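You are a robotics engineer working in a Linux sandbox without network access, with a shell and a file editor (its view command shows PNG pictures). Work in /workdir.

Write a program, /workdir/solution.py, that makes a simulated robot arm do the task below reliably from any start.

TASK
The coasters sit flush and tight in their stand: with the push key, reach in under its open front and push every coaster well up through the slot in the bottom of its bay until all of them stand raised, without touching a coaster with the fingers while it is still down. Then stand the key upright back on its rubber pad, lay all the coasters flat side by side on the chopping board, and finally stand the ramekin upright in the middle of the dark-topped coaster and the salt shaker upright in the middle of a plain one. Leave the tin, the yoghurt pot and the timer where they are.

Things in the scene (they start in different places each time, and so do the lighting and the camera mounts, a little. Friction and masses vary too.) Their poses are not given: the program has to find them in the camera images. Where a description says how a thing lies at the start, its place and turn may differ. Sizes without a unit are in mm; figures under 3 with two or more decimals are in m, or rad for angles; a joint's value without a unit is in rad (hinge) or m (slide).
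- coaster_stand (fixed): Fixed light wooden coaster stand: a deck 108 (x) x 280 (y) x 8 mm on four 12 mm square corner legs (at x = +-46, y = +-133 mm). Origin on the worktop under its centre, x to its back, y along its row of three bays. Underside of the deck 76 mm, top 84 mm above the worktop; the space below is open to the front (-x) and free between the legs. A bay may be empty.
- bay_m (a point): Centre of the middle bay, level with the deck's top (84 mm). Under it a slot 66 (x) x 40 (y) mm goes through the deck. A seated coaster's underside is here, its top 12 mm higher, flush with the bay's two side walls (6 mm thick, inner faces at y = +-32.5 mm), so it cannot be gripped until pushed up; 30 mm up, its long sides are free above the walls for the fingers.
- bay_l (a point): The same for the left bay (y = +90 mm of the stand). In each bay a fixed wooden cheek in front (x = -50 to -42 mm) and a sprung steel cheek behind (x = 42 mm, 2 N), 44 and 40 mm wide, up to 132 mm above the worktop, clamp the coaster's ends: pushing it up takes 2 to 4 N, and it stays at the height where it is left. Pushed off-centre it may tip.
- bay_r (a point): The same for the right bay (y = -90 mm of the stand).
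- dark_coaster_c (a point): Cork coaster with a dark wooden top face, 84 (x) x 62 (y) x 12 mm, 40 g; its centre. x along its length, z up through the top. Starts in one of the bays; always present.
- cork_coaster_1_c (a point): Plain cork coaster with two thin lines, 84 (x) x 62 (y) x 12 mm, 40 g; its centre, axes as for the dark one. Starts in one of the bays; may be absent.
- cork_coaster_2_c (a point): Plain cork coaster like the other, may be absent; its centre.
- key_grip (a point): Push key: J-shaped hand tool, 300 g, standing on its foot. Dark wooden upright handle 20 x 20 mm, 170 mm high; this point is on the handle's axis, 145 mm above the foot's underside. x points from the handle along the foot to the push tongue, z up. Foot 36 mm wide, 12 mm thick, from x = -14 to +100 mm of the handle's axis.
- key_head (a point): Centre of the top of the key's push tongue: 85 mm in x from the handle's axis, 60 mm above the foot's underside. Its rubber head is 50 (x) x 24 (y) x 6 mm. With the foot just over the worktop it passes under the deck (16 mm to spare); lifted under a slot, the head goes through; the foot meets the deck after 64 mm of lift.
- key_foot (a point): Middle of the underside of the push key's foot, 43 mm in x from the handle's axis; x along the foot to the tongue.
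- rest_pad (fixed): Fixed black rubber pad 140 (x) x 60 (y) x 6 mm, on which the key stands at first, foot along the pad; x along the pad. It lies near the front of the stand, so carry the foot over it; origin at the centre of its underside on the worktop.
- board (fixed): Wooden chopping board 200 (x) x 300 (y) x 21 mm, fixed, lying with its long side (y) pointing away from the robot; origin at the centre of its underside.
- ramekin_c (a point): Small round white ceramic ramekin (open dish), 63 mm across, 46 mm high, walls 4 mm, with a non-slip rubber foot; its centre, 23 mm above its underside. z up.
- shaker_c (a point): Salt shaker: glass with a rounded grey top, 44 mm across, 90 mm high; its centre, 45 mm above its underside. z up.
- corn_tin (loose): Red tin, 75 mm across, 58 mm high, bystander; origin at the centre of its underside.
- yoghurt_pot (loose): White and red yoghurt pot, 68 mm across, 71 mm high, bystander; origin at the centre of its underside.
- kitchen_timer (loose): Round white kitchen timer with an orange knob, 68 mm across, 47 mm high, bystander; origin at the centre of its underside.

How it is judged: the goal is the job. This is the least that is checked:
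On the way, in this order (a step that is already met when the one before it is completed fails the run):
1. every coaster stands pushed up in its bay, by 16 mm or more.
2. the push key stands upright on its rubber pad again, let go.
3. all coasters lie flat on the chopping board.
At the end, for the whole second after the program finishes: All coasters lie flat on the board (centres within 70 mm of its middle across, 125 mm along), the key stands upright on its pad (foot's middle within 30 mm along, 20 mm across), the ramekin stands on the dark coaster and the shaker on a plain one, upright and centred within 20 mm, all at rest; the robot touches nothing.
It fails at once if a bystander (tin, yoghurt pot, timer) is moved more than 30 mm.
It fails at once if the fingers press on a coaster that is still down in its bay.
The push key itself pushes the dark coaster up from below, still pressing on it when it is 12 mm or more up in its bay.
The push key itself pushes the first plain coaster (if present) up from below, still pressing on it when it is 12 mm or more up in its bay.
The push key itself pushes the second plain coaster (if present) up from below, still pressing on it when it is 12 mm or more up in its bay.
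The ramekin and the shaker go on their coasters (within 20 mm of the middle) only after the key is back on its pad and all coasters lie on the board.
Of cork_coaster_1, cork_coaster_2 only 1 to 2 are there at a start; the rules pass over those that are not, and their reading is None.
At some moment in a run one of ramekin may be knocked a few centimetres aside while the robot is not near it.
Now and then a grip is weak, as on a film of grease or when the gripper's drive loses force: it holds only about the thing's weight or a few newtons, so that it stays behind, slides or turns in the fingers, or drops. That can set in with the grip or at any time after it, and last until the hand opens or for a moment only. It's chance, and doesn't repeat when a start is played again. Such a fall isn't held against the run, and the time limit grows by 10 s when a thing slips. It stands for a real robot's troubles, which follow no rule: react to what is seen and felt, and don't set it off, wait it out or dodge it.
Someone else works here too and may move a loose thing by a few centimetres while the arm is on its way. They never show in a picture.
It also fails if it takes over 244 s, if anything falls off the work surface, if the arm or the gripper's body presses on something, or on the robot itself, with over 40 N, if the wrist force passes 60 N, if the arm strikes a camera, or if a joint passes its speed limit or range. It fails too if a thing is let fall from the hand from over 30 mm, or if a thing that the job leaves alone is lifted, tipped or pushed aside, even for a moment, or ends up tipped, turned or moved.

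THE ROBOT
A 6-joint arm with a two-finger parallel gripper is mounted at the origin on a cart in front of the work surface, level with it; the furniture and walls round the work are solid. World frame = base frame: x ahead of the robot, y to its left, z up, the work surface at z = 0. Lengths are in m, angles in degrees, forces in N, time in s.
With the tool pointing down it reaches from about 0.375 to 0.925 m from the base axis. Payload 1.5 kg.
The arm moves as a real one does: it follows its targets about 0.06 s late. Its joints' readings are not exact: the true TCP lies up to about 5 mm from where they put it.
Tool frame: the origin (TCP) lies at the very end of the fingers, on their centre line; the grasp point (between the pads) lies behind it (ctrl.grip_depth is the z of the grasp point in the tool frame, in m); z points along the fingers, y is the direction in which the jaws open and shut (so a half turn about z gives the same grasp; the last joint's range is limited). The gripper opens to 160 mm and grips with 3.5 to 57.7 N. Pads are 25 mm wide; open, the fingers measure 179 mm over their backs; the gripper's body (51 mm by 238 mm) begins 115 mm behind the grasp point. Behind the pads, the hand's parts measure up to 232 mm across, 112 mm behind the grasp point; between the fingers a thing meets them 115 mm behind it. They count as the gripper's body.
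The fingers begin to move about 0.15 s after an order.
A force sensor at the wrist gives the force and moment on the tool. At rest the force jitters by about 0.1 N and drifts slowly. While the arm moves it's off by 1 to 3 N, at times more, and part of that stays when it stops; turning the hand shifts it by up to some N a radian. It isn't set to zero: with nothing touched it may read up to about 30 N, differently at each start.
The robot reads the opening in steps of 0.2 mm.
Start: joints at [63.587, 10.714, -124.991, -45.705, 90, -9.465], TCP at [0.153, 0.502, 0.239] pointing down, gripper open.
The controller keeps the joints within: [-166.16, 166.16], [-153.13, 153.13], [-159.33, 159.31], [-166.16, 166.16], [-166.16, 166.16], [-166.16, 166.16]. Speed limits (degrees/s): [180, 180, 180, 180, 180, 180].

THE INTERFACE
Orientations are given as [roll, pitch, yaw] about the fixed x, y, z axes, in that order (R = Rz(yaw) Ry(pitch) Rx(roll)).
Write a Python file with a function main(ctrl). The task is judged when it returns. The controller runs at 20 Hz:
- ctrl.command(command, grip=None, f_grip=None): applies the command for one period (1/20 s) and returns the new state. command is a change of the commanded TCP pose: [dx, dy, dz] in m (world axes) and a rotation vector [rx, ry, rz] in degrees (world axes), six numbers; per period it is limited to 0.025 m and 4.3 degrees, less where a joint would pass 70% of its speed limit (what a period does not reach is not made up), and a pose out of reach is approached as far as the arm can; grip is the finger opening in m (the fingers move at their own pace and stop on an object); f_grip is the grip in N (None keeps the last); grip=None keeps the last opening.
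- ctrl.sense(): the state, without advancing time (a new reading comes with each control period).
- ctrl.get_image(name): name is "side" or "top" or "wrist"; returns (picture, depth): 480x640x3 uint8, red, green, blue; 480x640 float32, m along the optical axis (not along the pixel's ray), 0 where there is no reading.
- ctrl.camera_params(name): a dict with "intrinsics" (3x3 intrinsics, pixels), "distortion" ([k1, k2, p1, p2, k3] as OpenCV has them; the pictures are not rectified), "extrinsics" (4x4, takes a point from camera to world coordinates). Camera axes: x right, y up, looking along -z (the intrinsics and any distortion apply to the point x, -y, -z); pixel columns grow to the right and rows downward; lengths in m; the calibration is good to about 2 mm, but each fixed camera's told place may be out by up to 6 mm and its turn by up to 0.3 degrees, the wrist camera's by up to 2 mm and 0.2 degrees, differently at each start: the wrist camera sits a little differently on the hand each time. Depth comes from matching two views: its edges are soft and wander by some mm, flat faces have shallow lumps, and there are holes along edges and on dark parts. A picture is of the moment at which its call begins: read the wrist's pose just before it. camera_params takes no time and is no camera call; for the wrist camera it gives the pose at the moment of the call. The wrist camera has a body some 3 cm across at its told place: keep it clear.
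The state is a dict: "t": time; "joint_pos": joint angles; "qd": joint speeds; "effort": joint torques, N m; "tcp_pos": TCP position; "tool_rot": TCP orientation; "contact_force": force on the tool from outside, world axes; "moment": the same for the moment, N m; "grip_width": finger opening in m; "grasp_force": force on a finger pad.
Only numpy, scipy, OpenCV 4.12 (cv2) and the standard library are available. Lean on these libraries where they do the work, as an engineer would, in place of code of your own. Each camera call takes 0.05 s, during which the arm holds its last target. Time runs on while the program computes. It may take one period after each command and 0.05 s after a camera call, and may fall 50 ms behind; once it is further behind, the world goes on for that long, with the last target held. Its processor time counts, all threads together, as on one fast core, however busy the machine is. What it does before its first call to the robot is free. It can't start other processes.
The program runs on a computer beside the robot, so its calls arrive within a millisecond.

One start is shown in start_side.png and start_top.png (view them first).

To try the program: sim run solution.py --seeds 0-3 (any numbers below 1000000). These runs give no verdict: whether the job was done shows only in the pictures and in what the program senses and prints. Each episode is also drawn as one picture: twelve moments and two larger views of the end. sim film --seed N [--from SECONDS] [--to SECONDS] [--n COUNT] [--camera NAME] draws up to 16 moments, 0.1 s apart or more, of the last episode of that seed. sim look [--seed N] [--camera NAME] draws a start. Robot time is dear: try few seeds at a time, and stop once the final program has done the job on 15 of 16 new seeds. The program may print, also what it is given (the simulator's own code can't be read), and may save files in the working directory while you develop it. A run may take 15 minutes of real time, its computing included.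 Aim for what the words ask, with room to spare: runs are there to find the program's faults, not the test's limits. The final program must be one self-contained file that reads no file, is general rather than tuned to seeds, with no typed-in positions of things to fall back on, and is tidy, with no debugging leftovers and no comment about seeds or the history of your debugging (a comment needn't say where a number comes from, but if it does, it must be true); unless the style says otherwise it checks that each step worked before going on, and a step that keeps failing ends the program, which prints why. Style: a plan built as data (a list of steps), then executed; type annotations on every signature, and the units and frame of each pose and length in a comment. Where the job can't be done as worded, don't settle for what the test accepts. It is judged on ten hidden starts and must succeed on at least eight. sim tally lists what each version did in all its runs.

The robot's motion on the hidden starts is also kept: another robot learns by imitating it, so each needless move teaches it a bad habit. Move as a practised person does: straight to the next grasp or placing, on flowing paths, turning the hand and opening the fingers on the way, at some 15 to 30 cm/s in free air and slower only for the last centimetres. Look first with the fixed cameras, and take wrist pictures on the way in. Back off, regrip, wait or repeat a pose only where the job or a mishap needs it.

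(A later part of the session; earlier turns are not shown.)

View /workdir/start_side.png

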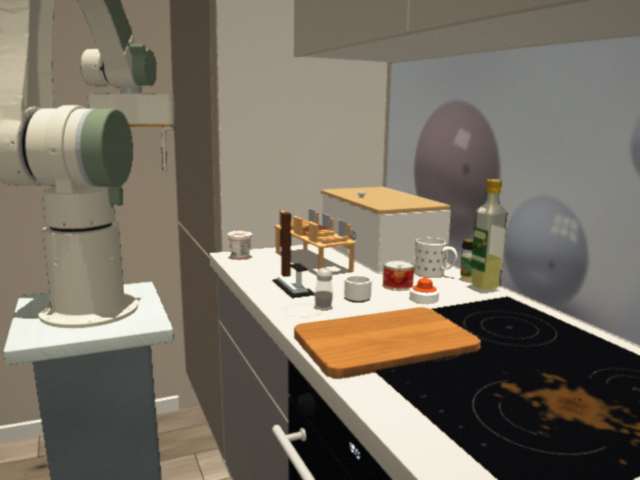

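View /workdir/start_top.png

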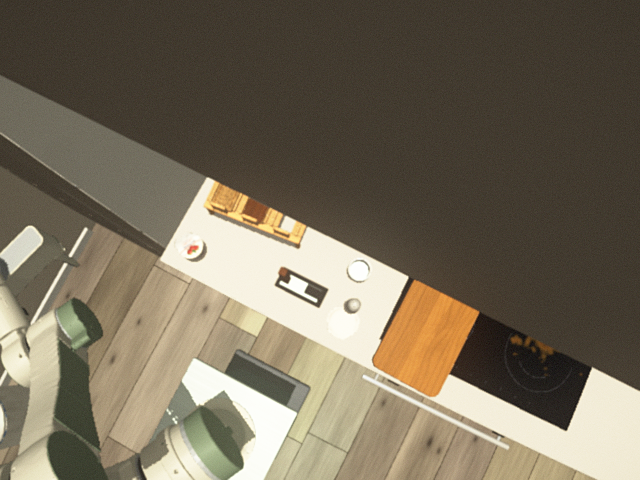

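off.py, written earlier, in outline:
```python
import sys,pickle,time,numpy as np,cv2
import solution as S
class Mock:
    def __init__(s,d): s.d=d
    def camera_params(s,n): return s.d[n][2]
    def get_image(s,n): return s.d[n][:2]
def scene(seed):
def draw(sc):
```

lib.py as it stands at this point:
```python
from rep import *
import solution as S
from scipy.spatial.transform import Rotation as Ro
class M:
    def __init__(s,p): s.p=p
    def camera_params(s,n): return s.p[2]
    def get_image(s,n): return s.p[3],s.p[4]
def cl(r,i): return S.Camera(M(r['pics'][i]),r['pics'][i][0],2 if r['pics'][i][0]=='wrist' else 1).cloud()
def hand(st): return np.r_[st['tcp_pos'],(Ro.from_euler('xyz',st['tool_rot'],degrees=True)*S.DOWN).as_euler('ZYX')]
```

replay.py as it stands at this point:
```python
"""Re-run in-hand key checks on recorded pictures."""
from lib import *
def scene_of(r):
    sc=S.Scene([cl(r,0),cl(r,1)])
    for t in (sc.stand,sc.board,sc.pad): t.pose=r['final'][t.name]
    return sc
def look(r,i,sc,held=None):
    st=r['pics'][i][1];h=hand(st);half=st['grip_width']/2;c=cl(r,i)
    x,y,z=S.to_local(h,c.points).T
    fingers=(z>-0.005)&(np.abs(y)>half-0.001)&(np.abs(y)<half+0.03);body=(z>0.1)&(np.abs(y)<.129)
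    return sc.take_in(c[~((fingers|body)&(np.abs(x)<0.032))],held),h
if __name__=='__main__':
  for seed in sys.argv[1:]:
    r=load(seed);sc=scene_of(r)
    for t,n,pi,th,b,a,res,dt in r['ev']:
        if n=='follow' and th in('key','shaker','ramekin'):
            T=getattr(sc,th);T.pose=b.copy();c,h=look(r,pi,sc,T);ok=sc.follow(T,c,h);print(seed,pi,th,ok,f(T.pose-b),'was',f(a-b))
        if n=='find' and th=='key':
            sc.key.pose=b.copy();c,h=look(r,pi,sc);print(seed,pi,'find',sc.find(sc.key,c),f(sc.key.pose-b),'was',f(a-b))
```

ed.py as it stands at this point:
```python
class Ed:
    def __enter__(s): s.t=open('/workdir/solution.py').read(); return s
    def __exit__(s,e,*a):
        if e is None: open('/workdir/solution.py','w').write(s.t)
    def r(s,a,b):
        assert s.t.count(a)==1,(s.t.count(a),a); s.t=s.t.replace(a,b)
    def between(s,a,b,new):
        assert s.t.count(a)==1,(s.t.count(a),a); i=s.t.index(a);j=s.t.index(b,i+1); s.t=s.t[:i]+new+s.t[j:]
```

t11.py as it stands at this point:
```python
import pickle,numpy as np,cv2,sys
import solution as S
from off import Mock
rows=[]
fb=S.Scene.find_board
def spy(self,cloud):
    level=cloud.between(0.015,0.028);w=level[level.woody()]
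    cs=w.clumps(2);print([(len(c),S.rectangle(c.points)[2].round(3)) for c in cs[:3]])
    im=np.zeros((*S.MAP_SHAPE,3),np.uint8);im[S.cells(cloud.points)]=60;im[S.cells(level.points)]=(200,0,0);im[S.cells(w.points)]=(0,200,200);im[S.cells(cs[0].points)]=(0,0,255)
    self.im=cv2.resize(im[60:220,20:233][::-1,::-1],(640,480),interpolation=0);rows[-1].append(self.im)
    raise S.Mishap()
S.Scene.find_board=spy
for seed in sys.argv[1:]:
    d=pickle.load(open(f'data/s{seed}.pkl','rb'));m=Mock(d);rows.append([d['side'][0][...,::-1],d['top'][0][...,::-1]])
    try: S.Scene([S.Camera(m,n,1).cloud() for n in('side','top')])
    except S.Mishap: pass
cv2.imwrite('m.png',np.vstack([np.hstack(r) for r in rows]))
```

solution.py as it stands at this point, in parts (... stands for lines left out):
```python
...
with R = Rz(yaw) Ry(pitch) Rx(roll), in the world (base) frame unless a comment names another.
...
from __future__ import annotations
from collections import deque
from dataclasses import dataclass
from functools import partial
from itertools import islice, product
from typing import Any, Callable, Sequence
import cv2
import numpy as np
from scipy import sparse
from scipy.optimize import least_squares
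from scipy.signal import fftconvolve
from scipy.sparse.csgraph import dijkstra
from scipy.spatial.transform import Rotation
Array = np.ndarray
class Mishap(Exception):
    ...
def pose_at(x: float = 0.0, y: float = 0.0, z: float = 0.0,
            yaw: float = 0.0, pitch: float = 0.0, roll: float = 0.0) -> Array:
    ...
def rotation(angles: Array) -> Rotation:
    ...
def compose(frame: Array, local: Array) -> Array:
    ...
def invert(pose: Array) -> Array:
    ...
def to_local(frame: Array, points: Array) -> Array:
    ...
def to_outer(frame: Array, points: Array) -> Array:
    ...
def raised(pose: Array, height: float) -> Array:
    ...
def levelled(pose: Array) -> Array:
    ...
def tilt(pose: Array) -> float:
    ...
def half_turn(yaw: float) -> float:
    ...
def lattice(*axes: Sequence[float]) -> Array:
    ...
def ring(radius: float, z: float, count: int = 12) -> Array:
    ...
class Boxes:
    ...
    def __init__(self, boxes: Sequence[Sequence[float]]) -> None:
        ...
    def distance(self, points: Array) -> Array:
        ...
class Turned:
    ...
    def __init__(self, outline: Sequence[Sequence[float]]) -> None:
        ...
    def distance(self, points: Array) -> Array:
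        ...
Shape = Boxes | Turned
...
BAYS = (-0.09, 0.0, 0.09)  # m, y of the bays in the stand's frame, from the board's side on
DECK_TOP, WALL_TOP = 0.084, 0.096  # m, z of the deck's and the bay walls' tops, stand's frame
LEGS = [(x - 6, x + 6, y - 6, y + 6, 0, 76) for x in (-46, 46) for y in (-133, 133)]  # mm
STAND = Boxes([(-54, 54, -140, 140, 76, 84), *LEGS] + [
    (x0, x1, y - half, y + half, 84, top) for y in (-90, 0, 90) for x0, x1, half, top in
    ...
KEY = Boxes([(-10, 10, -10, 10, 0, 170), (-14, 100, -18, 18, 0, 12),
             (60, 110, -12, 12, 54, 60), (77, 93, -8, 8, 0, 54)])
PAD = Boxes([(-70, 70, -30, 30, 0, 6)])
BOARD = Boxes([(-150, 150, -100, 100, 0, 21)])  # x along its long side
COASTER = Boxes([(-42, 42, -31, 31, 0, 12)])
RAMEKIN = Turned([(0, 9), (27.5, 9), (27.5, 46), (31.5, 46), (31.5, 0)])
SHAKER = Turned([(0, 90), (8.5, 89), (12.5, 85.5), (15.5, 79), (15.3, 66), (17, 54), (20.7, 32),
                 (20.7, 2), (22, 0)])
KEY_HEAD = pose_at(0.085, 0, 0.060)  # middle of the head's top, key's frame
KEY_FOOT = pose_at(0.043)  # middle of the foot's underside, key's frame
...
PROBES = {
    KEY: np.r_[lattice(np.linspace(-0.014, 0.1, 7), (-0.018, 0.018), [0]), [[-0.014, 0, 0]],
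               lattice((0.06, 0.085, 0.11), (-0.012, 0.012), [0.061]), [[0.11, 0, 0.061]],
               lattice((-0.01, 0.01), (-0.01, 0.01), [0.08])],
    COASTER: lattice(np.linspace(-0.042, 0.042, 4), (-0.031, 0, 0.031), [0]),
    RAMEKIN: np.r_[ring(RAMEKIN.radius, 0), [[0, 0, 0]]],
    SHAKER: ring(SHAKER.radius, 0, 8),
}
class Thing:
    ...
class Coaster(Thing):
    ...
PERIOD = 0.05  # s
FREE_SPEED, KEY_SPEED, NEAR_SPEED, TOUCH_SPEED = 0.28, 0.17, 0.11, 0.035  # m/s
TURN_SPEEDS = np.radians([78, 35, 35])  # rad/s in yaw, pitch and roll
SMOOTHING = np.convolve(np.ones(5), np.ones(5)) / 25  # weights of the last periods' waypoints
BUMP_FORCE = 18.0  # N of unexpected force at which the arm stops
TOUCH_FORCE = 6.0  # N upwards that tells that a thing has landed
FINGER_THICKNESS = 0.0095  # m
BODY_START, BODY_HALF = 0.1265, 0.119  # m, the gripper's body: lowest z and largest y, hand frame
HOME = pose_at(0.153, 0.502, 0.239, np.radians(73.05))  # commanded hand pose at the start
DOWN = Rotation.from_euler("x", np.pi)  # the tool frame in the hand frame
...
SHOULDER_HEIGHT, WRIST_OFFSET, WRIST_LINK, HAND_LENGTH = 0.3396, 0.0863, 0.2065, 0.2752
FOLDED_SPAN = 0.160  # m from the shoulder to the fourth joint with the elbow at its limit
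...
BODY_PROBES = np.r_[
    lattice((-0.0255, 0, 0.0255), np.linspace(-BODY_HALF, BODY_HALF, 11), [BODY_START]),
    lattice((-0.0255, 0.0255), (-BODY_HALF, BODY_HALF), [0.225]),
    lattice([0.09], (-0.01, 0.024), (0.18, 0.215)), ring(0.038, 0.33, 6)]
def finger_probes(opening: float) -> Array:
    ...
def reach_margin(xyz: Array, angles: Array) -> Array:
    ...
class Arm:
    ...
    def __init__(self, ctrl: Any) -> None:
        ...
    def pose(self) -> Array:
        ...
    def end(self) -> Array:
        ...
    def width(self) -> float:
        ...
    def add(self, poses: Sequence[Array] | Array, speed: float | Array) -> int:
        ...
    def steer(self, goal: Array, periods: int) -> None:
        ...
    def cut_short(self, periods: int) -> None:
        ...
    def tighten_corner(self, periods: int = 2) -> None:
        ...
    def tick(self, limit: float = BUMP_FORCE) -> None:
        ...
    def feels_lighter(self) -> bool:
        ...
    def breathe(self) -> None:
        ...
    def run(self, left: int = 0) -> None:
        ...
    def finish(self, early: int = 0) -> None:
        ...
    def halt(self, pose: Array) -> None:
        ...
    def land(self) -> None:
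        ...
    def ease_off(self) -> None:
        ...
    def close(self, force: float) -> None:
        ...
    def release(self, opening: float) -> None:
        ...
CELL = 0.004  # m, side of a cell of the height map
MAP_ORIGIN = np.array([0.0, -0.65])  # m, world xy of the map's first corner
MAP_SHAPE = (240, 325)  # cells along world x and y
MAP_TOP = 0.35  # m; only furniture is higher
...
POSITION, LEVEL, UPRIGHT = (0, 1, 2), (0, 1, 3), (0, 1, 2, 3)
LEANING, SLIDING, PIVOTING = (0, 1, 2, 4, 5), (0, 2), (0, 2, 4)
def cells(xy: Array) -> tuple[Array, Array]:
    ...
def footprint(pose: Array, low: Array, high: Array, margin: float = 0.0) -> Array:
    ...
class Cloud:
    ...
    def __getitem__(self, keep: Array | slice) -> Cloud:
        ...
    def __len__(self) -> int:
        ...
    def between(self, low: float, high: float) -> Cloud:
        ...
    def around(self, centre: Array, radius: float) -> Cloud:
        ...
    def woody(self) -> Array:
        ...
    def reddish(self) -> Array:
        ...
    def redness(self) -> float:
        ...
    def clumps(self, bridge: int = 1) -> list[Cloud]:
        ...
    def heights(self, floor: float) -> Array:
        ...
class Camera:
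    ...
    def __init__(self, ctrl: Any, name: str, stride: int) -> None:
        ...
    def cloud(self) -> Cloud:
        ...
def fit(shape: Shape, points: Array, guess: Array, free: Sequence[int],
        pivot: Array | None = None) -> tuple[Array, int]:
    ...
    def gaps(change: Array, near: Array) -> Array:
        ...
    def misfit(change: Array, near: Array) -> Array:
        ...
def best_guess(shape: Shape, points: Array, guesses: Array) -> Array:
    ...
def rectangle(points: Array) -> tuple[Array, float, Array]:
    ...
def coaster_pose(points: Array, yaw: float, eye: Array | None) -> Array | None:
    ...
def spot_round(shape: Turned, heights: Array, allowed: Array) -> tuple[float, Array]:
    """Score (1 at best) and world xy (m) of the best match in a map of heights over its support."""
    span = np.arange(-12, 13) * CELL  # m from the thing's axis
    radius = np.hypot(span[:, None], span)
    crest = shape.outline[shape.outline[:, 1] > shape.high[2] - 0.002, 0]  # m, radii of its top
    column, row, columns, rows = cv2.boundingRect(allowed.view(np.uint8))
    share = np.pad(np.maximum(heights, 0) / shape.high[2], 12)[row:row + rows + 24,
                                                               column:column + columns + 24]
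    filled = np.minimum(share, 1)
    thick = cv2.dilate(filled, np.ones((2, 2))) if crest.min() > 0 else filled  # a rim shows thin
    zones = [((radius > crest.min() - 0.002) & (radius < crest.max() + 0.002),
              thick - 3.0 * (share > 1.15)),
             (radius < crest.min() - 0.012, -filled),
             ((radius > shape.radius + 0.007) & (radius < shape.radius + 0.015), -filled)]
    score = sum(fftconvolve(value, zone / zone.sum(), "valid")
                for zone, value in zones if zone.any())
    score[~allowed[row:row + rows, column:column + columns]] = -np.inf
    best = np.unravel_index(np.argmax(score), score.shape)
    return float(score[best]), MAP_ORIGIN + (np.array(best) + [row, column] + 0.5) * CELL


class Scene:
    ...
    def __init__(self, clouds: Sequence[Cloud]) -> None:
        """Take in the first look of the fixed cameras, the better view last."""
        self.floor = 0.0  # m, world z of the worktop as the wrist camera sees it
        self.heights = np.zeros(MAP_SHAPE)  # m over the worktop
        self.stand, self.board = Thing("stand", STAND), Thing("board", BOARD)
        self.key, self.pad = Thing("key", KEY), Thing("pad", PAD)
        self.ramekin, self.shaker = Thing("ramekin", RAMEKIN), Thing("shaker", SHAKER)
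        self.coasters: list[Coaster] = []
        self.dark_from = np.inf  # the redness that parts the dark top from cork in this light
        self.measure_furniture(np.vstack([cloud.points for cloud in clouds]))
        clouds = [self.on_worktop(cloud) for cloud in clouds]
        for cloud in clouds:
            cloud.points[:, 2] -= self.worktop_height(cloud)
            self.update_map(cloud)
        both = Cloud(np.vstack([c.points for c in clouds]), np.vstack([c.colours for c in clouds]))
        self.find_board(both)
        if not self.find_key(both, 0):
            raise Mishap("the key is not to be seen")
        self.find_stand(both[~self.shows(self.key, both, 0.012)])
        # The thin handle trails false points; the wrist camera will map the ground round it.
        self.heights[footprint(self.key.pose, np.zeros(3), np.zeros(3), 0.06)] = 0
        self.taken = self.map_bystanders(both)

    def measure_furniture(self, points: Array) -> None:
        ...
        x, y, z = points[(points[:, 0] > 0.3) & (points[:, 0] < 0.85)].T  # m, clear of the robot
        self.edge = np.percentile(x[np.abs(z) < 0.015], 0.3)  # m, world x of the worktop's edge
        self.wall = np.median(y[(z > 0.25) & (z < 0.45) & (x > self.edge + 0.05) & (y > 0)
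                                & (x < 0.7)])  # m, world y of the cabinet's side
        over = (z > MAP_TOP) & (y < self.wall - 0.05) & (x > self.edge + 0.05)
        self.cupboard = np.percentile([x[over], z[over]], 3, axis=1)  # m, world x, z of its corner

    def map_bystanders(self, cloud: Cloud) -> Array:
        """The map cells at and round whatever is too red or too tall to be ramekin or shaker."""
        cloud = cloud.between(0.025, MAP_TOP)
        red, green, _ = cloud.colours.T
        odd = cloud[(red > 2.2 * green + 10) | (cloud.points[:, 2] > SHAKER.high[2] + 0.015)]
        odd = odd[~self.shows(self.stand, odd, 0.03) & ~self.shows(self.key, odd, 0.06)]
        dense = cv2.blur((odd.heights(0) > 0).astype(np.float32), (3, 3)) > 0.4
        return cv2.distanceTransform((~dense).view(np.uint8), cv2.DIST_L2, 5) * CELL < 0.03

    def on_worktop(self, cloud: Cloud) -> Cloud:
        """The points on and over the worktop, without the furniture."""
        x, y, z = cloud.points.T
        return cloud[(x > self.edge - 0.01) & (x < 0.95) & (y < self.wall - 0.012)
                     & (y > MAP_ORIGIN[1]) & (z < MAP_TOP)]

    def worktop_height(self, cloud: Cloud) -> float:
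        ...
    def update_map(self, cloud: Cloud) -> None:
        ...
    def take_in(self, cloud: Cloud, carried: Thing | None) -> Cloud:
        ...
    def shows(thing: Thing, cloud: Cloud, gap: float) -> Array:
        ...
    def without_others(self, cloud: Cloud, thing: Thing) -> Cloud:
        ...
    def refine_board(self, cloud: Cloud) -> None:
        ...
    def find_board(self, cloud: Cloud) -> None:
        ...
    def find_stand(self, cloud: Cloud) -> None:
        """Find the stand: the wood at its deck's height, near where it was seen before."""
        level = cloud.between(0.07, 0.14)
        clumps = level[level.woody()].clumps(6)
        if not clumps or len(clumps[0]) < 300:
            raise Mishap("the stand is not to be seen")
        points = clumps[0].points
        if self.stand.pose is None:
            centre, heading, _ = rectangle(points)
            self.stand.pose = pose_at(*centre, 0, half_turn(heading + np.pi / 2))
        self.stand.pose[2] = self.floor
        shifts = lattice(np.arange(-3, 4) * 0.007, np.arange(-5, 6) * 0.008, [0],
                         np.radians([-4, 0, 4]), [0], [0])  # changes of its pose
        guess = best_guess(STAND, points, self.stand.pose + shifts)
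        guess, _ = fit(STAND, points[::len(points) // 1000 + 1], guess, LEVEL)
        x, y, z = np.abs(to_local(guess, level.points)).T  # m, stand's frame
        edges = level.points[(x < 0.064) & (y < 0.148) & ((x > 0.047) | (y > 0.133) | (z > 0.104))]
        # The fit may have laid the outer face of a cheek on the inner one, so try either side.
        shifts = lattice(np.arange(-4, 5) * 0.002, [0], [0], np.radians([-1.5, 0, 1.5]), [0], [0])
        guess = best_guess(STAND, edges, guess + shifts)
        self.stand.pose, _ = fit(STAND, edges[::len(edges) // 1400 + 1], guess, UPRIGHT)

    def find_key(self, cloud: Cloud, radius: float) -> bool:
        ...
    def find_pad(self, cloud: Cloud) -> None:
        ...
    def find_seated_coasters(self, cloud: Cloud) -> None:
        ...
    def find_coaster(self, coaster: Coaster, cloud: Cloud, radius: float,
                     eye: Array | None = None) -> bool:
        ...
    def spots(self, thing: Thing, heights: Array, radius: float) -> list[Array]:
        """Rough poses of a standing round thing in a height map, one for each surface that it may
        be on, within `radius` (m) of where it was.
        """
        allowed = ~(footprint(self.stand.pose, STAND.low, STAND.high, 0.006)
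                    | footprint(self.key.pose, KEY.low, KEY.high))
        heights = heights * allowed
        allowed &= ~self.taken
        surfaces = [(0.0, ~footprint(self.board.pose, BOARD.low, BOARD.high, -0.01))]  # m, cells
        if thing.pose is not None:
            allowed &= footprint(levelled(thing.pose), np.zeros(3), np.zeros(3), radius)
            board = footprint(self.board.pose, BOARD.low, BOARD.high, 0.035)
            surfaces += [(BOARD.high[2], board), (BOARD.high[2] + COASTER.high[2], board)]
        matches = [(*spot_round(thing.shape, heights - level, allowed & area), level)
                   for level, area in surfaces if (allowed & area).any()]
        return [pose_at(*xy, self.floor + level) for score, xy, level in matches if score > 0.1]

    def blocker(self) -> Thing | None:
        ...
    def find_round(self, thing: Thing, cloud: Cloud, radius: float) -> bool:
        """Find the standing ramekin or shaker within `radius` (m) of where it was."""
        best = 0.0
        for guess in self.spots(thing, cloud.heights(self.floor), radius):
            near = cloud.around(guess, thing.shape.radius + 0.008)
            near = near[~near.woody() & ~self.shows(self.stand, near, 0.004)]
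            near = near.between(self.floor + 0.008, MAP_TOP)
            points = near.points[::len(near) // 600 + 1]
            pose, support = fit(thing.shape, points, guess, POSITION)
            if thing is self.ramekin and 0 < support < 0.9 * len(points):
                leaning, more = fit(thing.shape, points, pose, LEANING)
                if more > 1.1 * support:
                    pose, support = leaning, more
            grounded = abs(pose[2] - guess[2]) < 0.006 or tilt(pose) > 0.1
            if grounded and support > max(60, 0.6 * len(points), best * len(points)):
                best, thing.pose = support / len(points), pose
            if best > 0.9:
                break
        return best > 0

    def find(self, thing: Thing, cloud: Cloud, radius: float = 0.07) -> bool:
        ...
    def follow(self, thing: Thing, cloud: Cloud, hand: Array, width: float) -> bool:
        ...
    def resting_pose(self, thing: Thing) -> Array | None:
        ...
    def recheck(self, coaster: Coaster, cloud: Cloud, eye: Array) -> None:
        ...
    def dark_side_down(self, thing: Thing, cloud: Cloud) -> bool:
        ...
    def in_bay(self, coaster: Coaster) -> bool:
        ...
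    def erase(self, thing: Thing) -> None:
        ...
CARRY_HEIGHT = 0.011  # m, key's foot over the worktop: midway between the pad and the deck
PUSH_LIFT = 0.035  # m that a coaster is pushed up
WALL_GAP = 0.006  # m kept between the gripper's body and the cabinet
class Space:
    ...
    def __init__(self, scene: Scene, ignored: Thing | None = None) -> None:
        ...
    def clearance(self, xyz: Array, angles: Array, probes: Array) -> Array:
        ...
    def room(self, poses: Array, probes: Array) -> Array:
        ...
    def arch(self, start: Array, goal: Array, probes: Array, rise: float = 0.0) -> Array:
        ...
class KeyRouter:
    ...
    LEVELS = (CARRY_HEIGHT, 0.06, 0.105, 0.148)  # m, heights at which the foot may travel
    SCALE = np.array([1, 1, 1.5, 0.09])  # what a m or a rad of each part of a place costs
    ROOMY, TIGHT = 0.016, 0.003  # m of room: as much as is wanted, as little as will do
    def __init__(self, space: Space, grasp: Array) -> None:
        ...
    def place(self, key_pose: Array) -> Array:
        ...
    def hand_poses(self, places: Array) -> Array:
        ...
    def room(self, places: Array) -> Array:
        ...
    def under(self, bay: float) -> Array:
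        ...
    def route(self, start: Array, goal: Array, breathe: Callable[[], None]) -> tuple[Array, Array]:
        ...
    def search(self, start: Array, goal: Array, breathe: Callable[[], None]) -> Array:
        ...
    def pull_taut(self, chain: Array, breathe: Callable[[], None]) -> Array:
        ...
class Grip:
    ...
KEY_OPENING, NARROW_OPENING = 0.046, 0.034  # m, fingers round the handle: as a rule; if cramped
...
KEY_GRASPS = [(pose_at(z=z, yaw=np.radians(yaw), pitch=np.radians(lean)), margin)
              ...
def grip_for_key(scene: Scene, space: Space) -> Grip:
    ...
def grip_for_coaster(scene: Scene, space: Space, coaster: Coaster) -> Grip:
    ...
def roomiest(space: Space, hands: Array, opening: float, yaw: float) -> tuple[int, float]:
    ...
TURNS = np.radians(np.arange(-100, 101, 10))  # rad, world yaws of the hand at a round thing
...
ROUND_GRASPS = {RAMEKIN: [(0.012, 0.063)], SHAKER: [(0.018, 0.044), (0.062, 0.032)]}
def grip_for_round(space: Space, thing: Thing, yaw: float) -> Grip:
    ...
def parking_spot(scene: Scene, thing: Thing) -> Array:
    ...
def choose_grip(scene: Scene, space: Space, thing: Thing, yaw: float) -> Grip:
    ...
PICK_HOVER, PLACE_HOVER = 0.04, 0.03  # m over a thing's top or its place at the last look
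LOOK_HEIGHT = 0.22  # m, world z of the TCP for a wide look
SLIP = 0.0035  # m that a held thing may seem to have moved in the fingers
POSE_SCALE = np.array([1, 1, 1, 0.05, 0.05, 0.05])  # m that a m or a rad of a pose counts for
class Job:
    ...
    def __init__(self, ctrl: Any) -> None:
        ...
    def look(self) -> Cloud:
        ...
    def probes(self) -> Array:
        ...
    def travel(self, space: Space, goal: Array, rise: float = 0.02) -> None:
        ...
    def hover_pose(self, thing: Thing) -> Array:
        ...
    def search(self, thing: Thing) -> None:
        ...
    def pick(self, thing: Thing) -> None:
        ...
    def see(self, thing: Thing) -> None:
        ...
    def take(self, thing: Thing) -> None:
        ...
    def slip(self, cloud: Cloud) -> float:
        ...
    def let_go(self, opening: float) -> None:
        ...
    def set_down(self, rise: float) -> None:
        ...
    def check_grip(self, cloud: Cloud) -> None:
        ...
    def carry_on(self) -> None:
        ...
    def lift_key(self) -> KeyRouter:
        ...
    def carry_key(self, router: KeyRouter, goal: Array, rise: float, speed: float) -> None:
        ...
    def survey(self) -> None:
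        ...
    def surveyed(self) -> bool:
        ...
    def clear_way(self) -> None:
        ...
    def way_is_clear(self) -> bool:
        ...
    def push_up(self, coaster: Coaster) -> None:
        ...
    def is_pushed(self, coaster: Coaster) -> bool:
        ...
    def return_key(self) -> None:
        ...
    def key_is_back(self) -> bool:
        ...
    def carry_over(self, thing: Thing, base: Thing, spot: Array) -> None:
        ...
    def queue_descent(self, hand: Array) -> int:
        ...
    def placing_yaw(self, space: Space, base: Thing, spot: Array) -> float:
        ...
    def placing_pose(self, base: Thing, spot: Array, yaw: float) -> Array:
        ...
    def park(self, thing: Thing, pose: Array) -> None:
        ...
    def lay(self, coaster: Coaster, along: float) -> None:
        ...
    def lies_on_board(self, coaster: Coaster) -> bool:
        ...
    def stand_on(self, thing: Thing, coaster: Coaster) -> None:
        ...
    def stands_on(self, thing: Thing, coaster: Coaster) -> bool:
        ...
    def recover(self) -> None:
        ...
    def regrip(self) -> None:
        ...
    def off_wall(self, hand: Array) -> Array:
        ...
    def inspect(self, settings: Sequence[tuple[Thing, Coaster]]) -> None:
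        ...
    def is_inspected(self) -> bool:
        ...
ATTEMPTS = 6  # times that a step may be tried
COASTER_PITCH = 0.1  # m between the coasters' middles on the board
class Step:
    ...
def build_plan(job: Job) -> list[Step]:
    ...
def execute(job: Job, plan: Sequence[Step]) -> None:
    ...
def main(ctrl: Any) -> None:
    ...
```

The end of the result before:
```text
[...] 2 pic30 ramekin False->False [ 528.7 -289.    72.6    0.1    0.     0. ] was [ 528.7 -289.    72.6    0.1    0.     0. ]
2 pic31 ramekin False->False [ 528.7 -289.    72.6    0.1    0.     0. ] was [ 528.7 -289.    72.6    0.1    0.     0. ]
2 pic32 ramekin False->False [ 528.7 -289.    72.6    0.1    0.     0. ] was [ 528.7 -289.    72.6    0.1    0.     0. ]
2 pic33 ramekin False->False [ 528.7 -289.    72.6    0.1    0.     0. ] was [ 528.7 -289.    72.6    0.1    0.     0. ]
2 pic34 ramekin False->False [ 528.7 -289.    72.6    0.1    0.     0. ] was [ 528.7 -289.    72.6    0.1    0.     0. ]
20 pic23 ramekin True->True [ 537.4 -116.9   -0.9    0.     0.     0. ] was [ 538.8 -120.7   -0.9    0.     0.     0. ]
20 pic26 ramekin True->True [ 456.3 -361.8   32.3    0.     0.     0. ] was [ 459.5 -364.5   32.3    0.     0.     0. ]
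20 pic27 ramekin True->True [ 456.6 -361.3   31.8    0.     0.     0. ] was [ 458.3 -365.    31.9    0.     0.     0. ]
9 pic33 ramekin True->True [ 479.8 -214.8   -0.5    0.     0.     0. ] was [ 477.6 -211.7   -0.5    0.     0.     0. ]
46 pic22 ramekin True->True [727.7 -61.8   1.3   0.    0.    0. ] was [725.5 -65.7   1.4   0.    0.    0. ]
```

```bash
cd /workdir && cat > t17.py <<'E'
import sys,numpy as np,cv2,pickle
import solution as S
from off import scene
ims=[]
for seed in sys.argv[1:]:
    sc=scene(seed);h=cv2.applyColorMap(np.clip(sc.heights/0.1*255,0,255).astype(np.uint8),cv2.COLORMAP_TURBO)
    e=cv2.morphologyEx(sc.taken.view(np.uint8),cv2.MORPH_GRADIENT,np.ones((2,2)))>0;h[e]=255
    im=cv2.resize(h[120:230,90:175][::-1,::-1],(340,440),interpolation=0);cv2.putText(im,seed,(5,20),0,.7,(255,255,255),2)
    d=pickle.load(open(f'data/s{seed}.pkl','rb'));ims.append(np.vstack([im,cv2.resize(d['side'][0][160:360,290:520,::-1],(340,296))]))
cv2.imwrite('m.png',np.hstack(ims))
E
python3 t17.py 3 13 37 12 87
```

View /workdir/m.png

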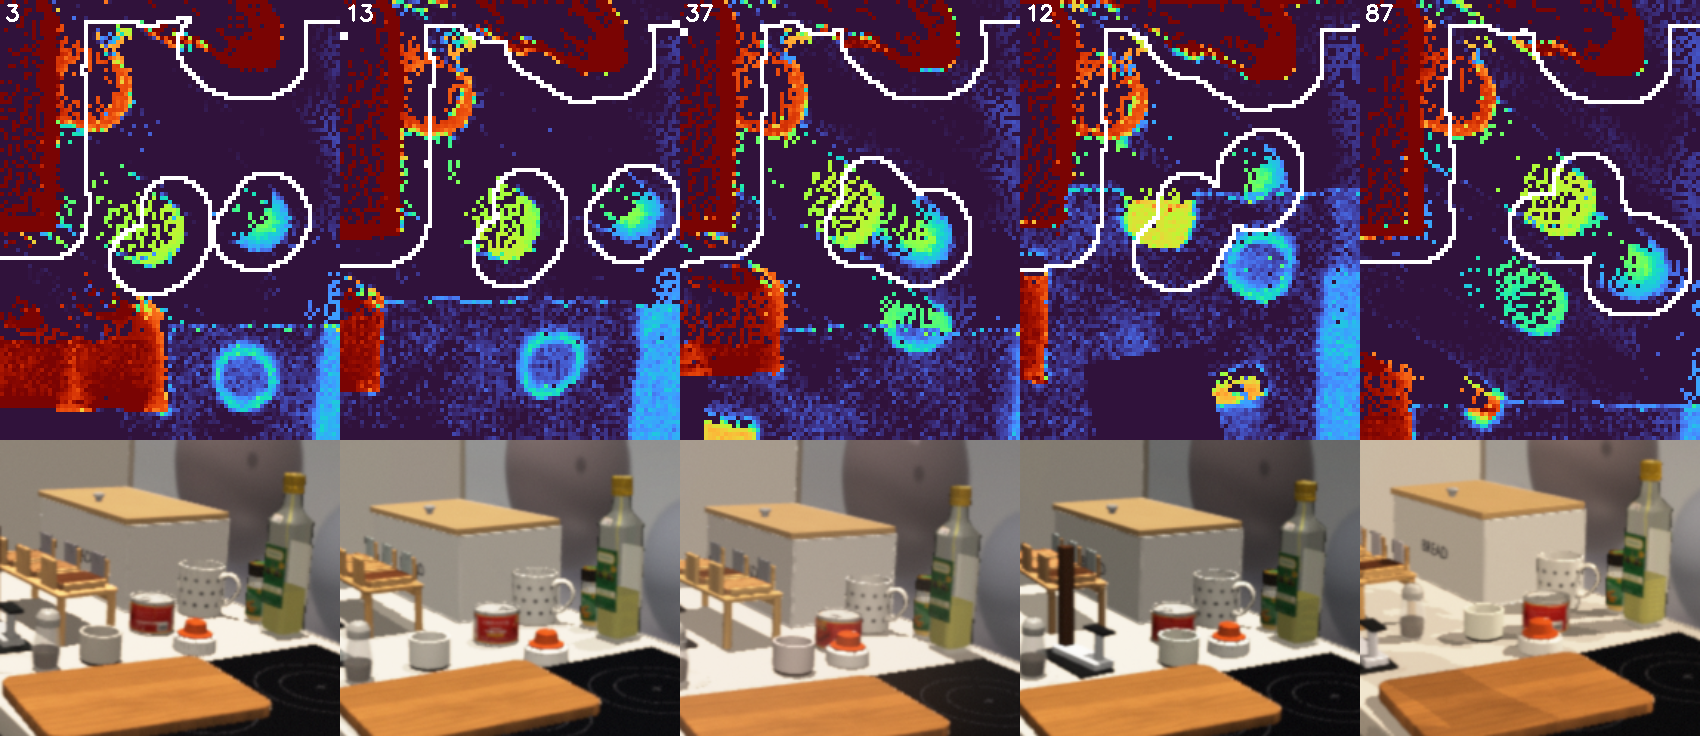

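```bash
cd /workdir && cat > t18.py <<'E'
import os;os.environ['OMP_NUM_THREADS']='1';os.environ['OPENBLAS_NUM_THREADS']='1'
from lib import *
from replay import scene_of
from multiprocessing import Pool
from scipy.signal import fftconvolve
import glob
np.set_printoptions(precision=2)
def score(shape,H,al,k,pen):
    span=np.arange(-12,13)*S.CELL;rad=np.hypot(span[:,None],span);crest=shape.outline[shape.outline[:,1]>shape.high[2]-.002,0]
    share=np.maximum(H,0)/shape.high[2];fl=np.minimum(share,1);th=cv2.dilate(fl,np.ones((k,k)))
    z=[((rad>crest.min()-.002)&(rad<crest.max()+.002),th-(3*np.maximum(share-1.12,0) if pen==0 else 3.*(share>1.15))),(rad<crest.min()-.012,-fl),((rad>shape.radius+.007)&(rad<shape.radius+.015),-fl)]
    s=sum(fftconvolve(v,m/m.sum(),'same') for m,v in z if m.any());s[~al]=-9;return s
def one(seed):
    r=load(seed);sc=scene_of(r);sc.key.pose=r['final']['key'];out={}
    first={th:next((e for e in r['ev'] if e[1]=='find' and e[3]==th and e[6]),None) for th in('shaker','ramekin')}
    if None in first.values() or seed=='64': return None
    held={e[2]:(e[3],e[4]) for e in r['ev'] if e[1]=='follow'}
    for pi in range(2,first['ramekin'][2]+1):
        for th,e in first.items():
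            if e[2]==pi:
                al=~(S.footprint(sc.stand.pose,S.STAND.low,S.STAND.high,.006)|S.footprint(sc.key.pose,S.KEY.low,S.KEY.high));H=sc.heights*al
                al&=~S.footprint(sc.board.pose,S.BOARD.low,S.BOARD.high,-.01);near=S.footprint(S.levelled(e[4]),np.zeros(3),np.zeros(3),.04);T=getattr(sc,th)
                out[th]=[]
                for k,pen,m in((1,0,0),(1,1,0),(3,1,0),(3,1,1),(1,1,1)):
                    s=score(T.shape,H,al&~(sc.taken&bool(m)),k,pen);out[th].append((s[near].max(),s[~near].max()))
                out[th+'d']=np.hypot(*(e[5]-e[4])[:2])
                if th=='shaker': sp=e[5]
        st=r['pics'][pi][1];h=hand(st);half=st['grip_width']/2;c=cl(r,pi);x,y,z=S.to_local(h,c.points).T
        T=None
        if pi in held: T=S.Thing('',{'key':S.KEY,'shaker':S.SHAKER,'ramekin':S.RAMEKIN}.get(held[pi][0],S.COASTER),held[pi][1])
        sc.take_in(c[~((((z>-0.006)&(np.abs(y)>half-0.0035)&(np.abs(y)<half+0.03))|((z>0.1)&(np.abs(y)<.129)))&(np.abs(x)<0.032))],T)
        if pi==first['shaker'][2]: sc.erase(S.Thing('',S.SHAKER,sp))
    return seed,out
if __name__=='__main__':
    seeds=[os.path.basename(p)[3:-4] for p in glob.glob('data/run*.pkl')]
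    res=[x for x in Pool(4).map(one,seeds) if x]
    for th in('ramekin','shaker'):
        print(th)
        for s,o in res: print('%5s'%s,'  '.join('%5.2f/%5.2f'%x for x in o[th]),'moved %.0f'%(o[th+'d']*1000))
E
python3 t18.py
```

```text
ramekin
    4  0.46/ 0.06   0.46/ 0.06   0.77/ 0.24   0.77/ 0.19   0.46/ 0.06 moved 1
   30  0.42/ 0.09   0.42/ 0.09   0.72/ 0.29   0.72/ 0.29   0.42/ 0.09 moved 2
   39  0.49/ 0.09   0.49/ 0.09   0.75/ 0.25   0.75/ 0.25   0.49/ 0.09 moved 6
   74  0.58/ 0.05   0.58/ 0.05   0.76/ 0.32   0.76/ 0.24   0.58/ 0.05 moved 5
   57  0.52/ 0.07   0.52/ 0.07   0.76/ 0.26   0.76/ 0.23   0.52/ 0.07 moved 2
   66  0.50/ 0.07   0.50/ 0.06   0.71/ 0.32   0.71/ 0.32   0.50/ 0.06 moved 3
   12  0.28/ 0.08   0.28/ 0.08   0.60/ 0.30   0.49/ 0.30   0.03/ 0.07 moved 2
    7  0.54/ 0.06   0.54/ 0.06   0.77/ 0.24   0.77/ 0.24   0.54/ 0.06 moved 1
   36  0.49/ 0.07   0.49/ 0.07   0.75/ 0.30   0.75/ 0.23   0.49/ 0.07 moved 1
    3  0.18/ 0.09   0.18/ 0.09   0.42/ 0.27   0.42/ 0.24   0.18/ 0.09 moved 7
   37  0.43/ 0.05   0.43/ 0.05   0.72/ 0.29   0.72/ 0.29   0.43/ 0.05 moved 2
   11  0.30/ 0.06   0.30/ 0.06   0.70/ 0.26   0.70/ 0.23   0.30/ 0.06 moved 2
    8  0.36/ 0.04   0.36/ 0.04   0.69/ 0.27   0.69/ 0.27   0.36/ 0.04 moved 4
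    1  0.23/ 0.07   0.23/ 0.07   0.53/ 0.36   0.53/ 0.36   0.23/ 0.07 moved 2
   32  0.32/ 0.27   0.32/ 0.27   0.51/ 0.63   0.51/ 0.63   0.32/ 0.27 moved 57
   56  0.47/ 0.10   0.47/ 0.10   0.74/ 0.31   0.74/ 0.28   0.47/ 0.05 moved 4
    0  0.39/ 0.05   0.39/ 0.05   0.74/ 0.24   0.74/ 0.24   0.39/ 0.05 moved 3
 1003  0.40/ 0.10   0.40/ 0.10   0.70/ 0.33   0.70/ 0.24   0.40/ 0.10 moved 5
   13  0.43/ 0.07   0.43/ 0.07   0.76/ 0.29   0.76/ 0.25   0.43/ 0.07 moved 2
    5  0.60/ 0.09   0.60/ 0.09   0.75/ 0.24   0.75/ 0.22   0.60/ 0.09 moved 1
   10  0.44/ 0.07   0.44/ 0.07   0.73/ 0.26   0.73/ 0.24   0.44/ 0.07 moved 4
    6  0.47/ 0.07   0.47/ 0.07   0.66/ 0.32   0.66/ 0.29   0.47/ 0.07 moved 2
   22  0.42/ 0.07   0.42/ 0.07   0.75/ 0.23   0.75/ 0.23   0.42/ 0.07 moved 3
    2  0.65/ 0.07   0.65/ 0.07   0.77/ 0.31   0.77/ 0.28   0.65/ 0.07 moved 0
   20  0.60/ 0.05   0.60/ 0.05   0.76/ 0.27   0.76/ 0.27   0.60/ 0.05 moved 5
    9  0.24/ 0.08   0.24/ 0.08   0.43/ 0.25   0.43/ 0.25   0.24/ 0.08 moved 57
   46 -0.01/ 0.03  -0.01/ 0.03   0.01/ 0.24   0.01/ 0.22  -0.01/ 0.03 moved 171
shaker
    4  0.99/ 0.73   0.99/ 0.73   0.99/ 0.86   0.99/ 0.86   0.99/ 0.73 moved 0
   30  0.98/ 0.61   0.98/ 0.61   0.99/ 0.84   0.99/ 0.84   0.98/ 0.61 moved 3
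Traceback (most recent call last):
  File "/workdir/t18.py", line 39, in <module>
    for s,o in res: print('%5s'%s,'  '.join('%5.2f/%5.2f'%x for x in o[th]),'moved %.0f'%(o[th+'d']*1000))
                                                                     ~^^^^
KeyError: 'shaker'
```

```bash
cd /workdir && python3 - <<'E'
import sys;sys.path.insert(0,'/workdir')
from ed import Ed
with Ed() as e:
    e.r("        self.taken = self.map_bystanders(both)\n","")
    e.between("    def map_bystanders(","    def on_worktop(","")
    e.r("        allowed &= ~self.taken\n","")
    e.r("cv2.dilate(filled, np.ones((2, 2)))","cv2.dilate(filled, np.ones((3, 3)))")
    e.r("thick - 3.0 * (share > 1.15)),","thick - 3 * np.maximum(share - 1.12, 0)),")
    e.r('''        return [pose_at(*xy, self.floor + level) for score, xy, level in matches if score > 0.1]
''','''        least = 0.38 if thing.pose is None else 0.2  # a first guess needs the better score
        return [pose_at(*xy, self.floor + level) for score, xy, level in matches if score > least]
''')
    e.r('''            points = near.points[::len(near) // 600 + 1]
            pose, support = fit(thing.shape, points, guess, POSITION)
''','''            points = near.points[::len(near) // 600 + 1]
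            if len(points) < 60:
                continue
            # The fit may lay the outer face of a wall on the inner one, so start from the best side.
            start = best_guess(thing.shape, points, guess + shifts)
            pose, support = fit(thing.shape, points, start, POSITION)
''')
    e.r('''        best = 0.0
        for guess in self.spots(''','''        best, steps = 0.0, np.arange(-3, 4) * 0.002  # m
        shifts = lattice(steps, steps, [0], [0], [0], [0])
        for guess in self.spots(''')
    e.r("so start from the best side.","so try either side.")
E
python3 t13.py | awk '{print}' | cut -c1-140 | head -70
```

```text
191 sightings
4 pic29 ramekin True->True [ 563.1 -158.9   -2.5    0.     0.     0. ] was [ 567.1 -160.2   -2.5    0.     0.     0. ]
39 pic24 ramekin True->True [619.3 -59.7  -1.4   0.    0.    0. ] was [621.1 -65.   16.6  -0.   -2.2  -4.5]
39 pic25 ramekin True->True [619.4 -59.4  -1.4   0.    0.    0. ] was [622.9 -61.2  -1.5   0.    0.    0. ]
39 pic26 ramekin True->True [618.7 -58.2  -1.5   0.    0.    0. ] was [621.9 -55.8  -1.6   0.    0.    0. ]
66 pic36 ramekin True->True [ 492.6 -373.9   31.8    0.     0.     0. ] was [ 496.3 -372.5   31.8    0.     0.     0. ]
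12 pic39 ramekin True->True [ 503.7 -340.    33.8    0.     0.     0. ] was [ 507.4 -340.8   33.8    0.     0.     0. ]
7 pic32 ramekin True->True [ 511.9 -354.    32.2    0.     0.     0. ] was [ 515.1 -356.2   32.2    0.     0.     0. ]
3 pic31 ramekin True->True [ 471.  -171.4   -0.4    0.     0.     0. ] was [ 475.  -171.8   -0.4    0.     0.     0. ]
3 pic34 ramekin True->True [ 499.1 -355.7   32.5    0.     0.     0. ] was [ 502.9 -355.4   32.5    0.     0.     0. ]
3 pic35 ramekin True->True [ 499.1 -355.5   32.     0.     0.     0. ] was [ 502.3 -356.3   32.     0.     0.     0. ]
37 pic31 ramekin True->True [ 499.4 -379.1   30.3    0.     0.     0. ] was [ 503.4 -380.    30.3    0.     0.     0. ]
11 pic37 ramekin True->True [ 495.  -379.3   31.2    0.     0.     0. ] was [ 498.8 -379.3   31.2    0.     0.     0. ]
64 pic4 ramekin False->True [510.7 -15.4  -1.9   0.    0.    0. ] was [510.4 -14.9  -2.1   0.    0.    0. ]
64 pic10 ramekin True->True [510.3 -14.6  -2.4   0.    0.    0. ] was [723.6 -77.3   7.    0.    0.    0. ]
64 pic11 ramekin False->False [723.6 -77.3   7.    0.    0.    0. ] was [723.6 -77.3   7.    0.    0.    0. ]
1 pic36 ramekin True->True [ 521.1 -362.5   32.7    0.     0.     0. ] was [ 517.2 -364.1   32.7    0.     0.     0. ]
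32 pic36 ramekin True->True [ 512.5 -365.7   33.     0.     0.     0. ] was [ 514.2 -368.8   33.     0.     0.     0. ]
0 pic32 ramekin False->False [ 512.9 -343.4   33.7    0.     0.     0. ] was [ 512.9 -343.4   33.7    0.     0.     0. ]
0 pic33 ramekin True->True [ 546.3 -467.5   18.9   -0.     0.4   23.4] was [ 546.4 -474.1   25.1    0.     0.9   17.3]
1003 pic23 ramekin True->True [663.5 -96.4  -2.    0.    0.    0. ] was [667.2 -95.3  -2.    0.    0.    0. ]
5 pic31 ramekin True->True [ 485.3 -325.2   24.3    0.   -10.4   -5.9] was [ 483.1 -328.7   24.3    0.   -10.1   -6.1]
10 pic27 ramekin True->True [ 549.4 -180.8   -1.6    0.     0.     0. ] was [ 550.  -184.1   -1.6    0.     0.     0. ]
2 pic30 ramekin False->False [ 528.7 -289.    72.6    0.1    0.     0. ] was [ 528.7 -289.    72.6    0.1    0.     0. ]
2 pic31 ramekin False->False [ 528.7 -289.    72.6    0.1    0.     0. ] was [ 528.7 -289.    72.6    0.1    0.     0. ]
2 pic32 ramekin False->False [ 528.7 -289.    72.6    0.1    0.     0. ] was [ 528.7 -289.    72.6    0.1    0.     0. ]
2 pic33 ramekin False->True [732.3 -21.6  -1.7  -0.  -41.3   0.5] was [ 528.7 -289.    72.6    0.1    0.     0. ]
2 pic34 ramekin False->False [ 528.7 -289.    72.6    0.1    0.     0. ] was [ 528.7 -289.    72.6    0.1    0.     0. ]
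20 pic23 ramekin True->True [ 537.4 -116.9   -0.9    0.     0.     0. ] was [ 538.8 -120.7   -0.9    0.     0.     0. ]
20 pic26 ramekin True->True [ 456.3 -361.8   32.3    0.     0.     0. ] was [ 459.5 -364.5   32.3    0.     0.     0. ]
20 pic27 ramekin True->True [ 456.6 -361.3   31.8    0.     0.     0. ] was [ 458.3 -365.    31.9    0.     0.     0. ]
9 pic32 ramekin True->True [ 478.7 -210.8   -0.6    0.     0.     0. ] was [ 482.6 -212.7   -0.6    0.     0.     0. ]
46 pic22 ramekin True->True [727.7 -61.7   1.3   0.    0.    0. ] was [725.5 -65.7   1.4   0.    0.    0. ]
```

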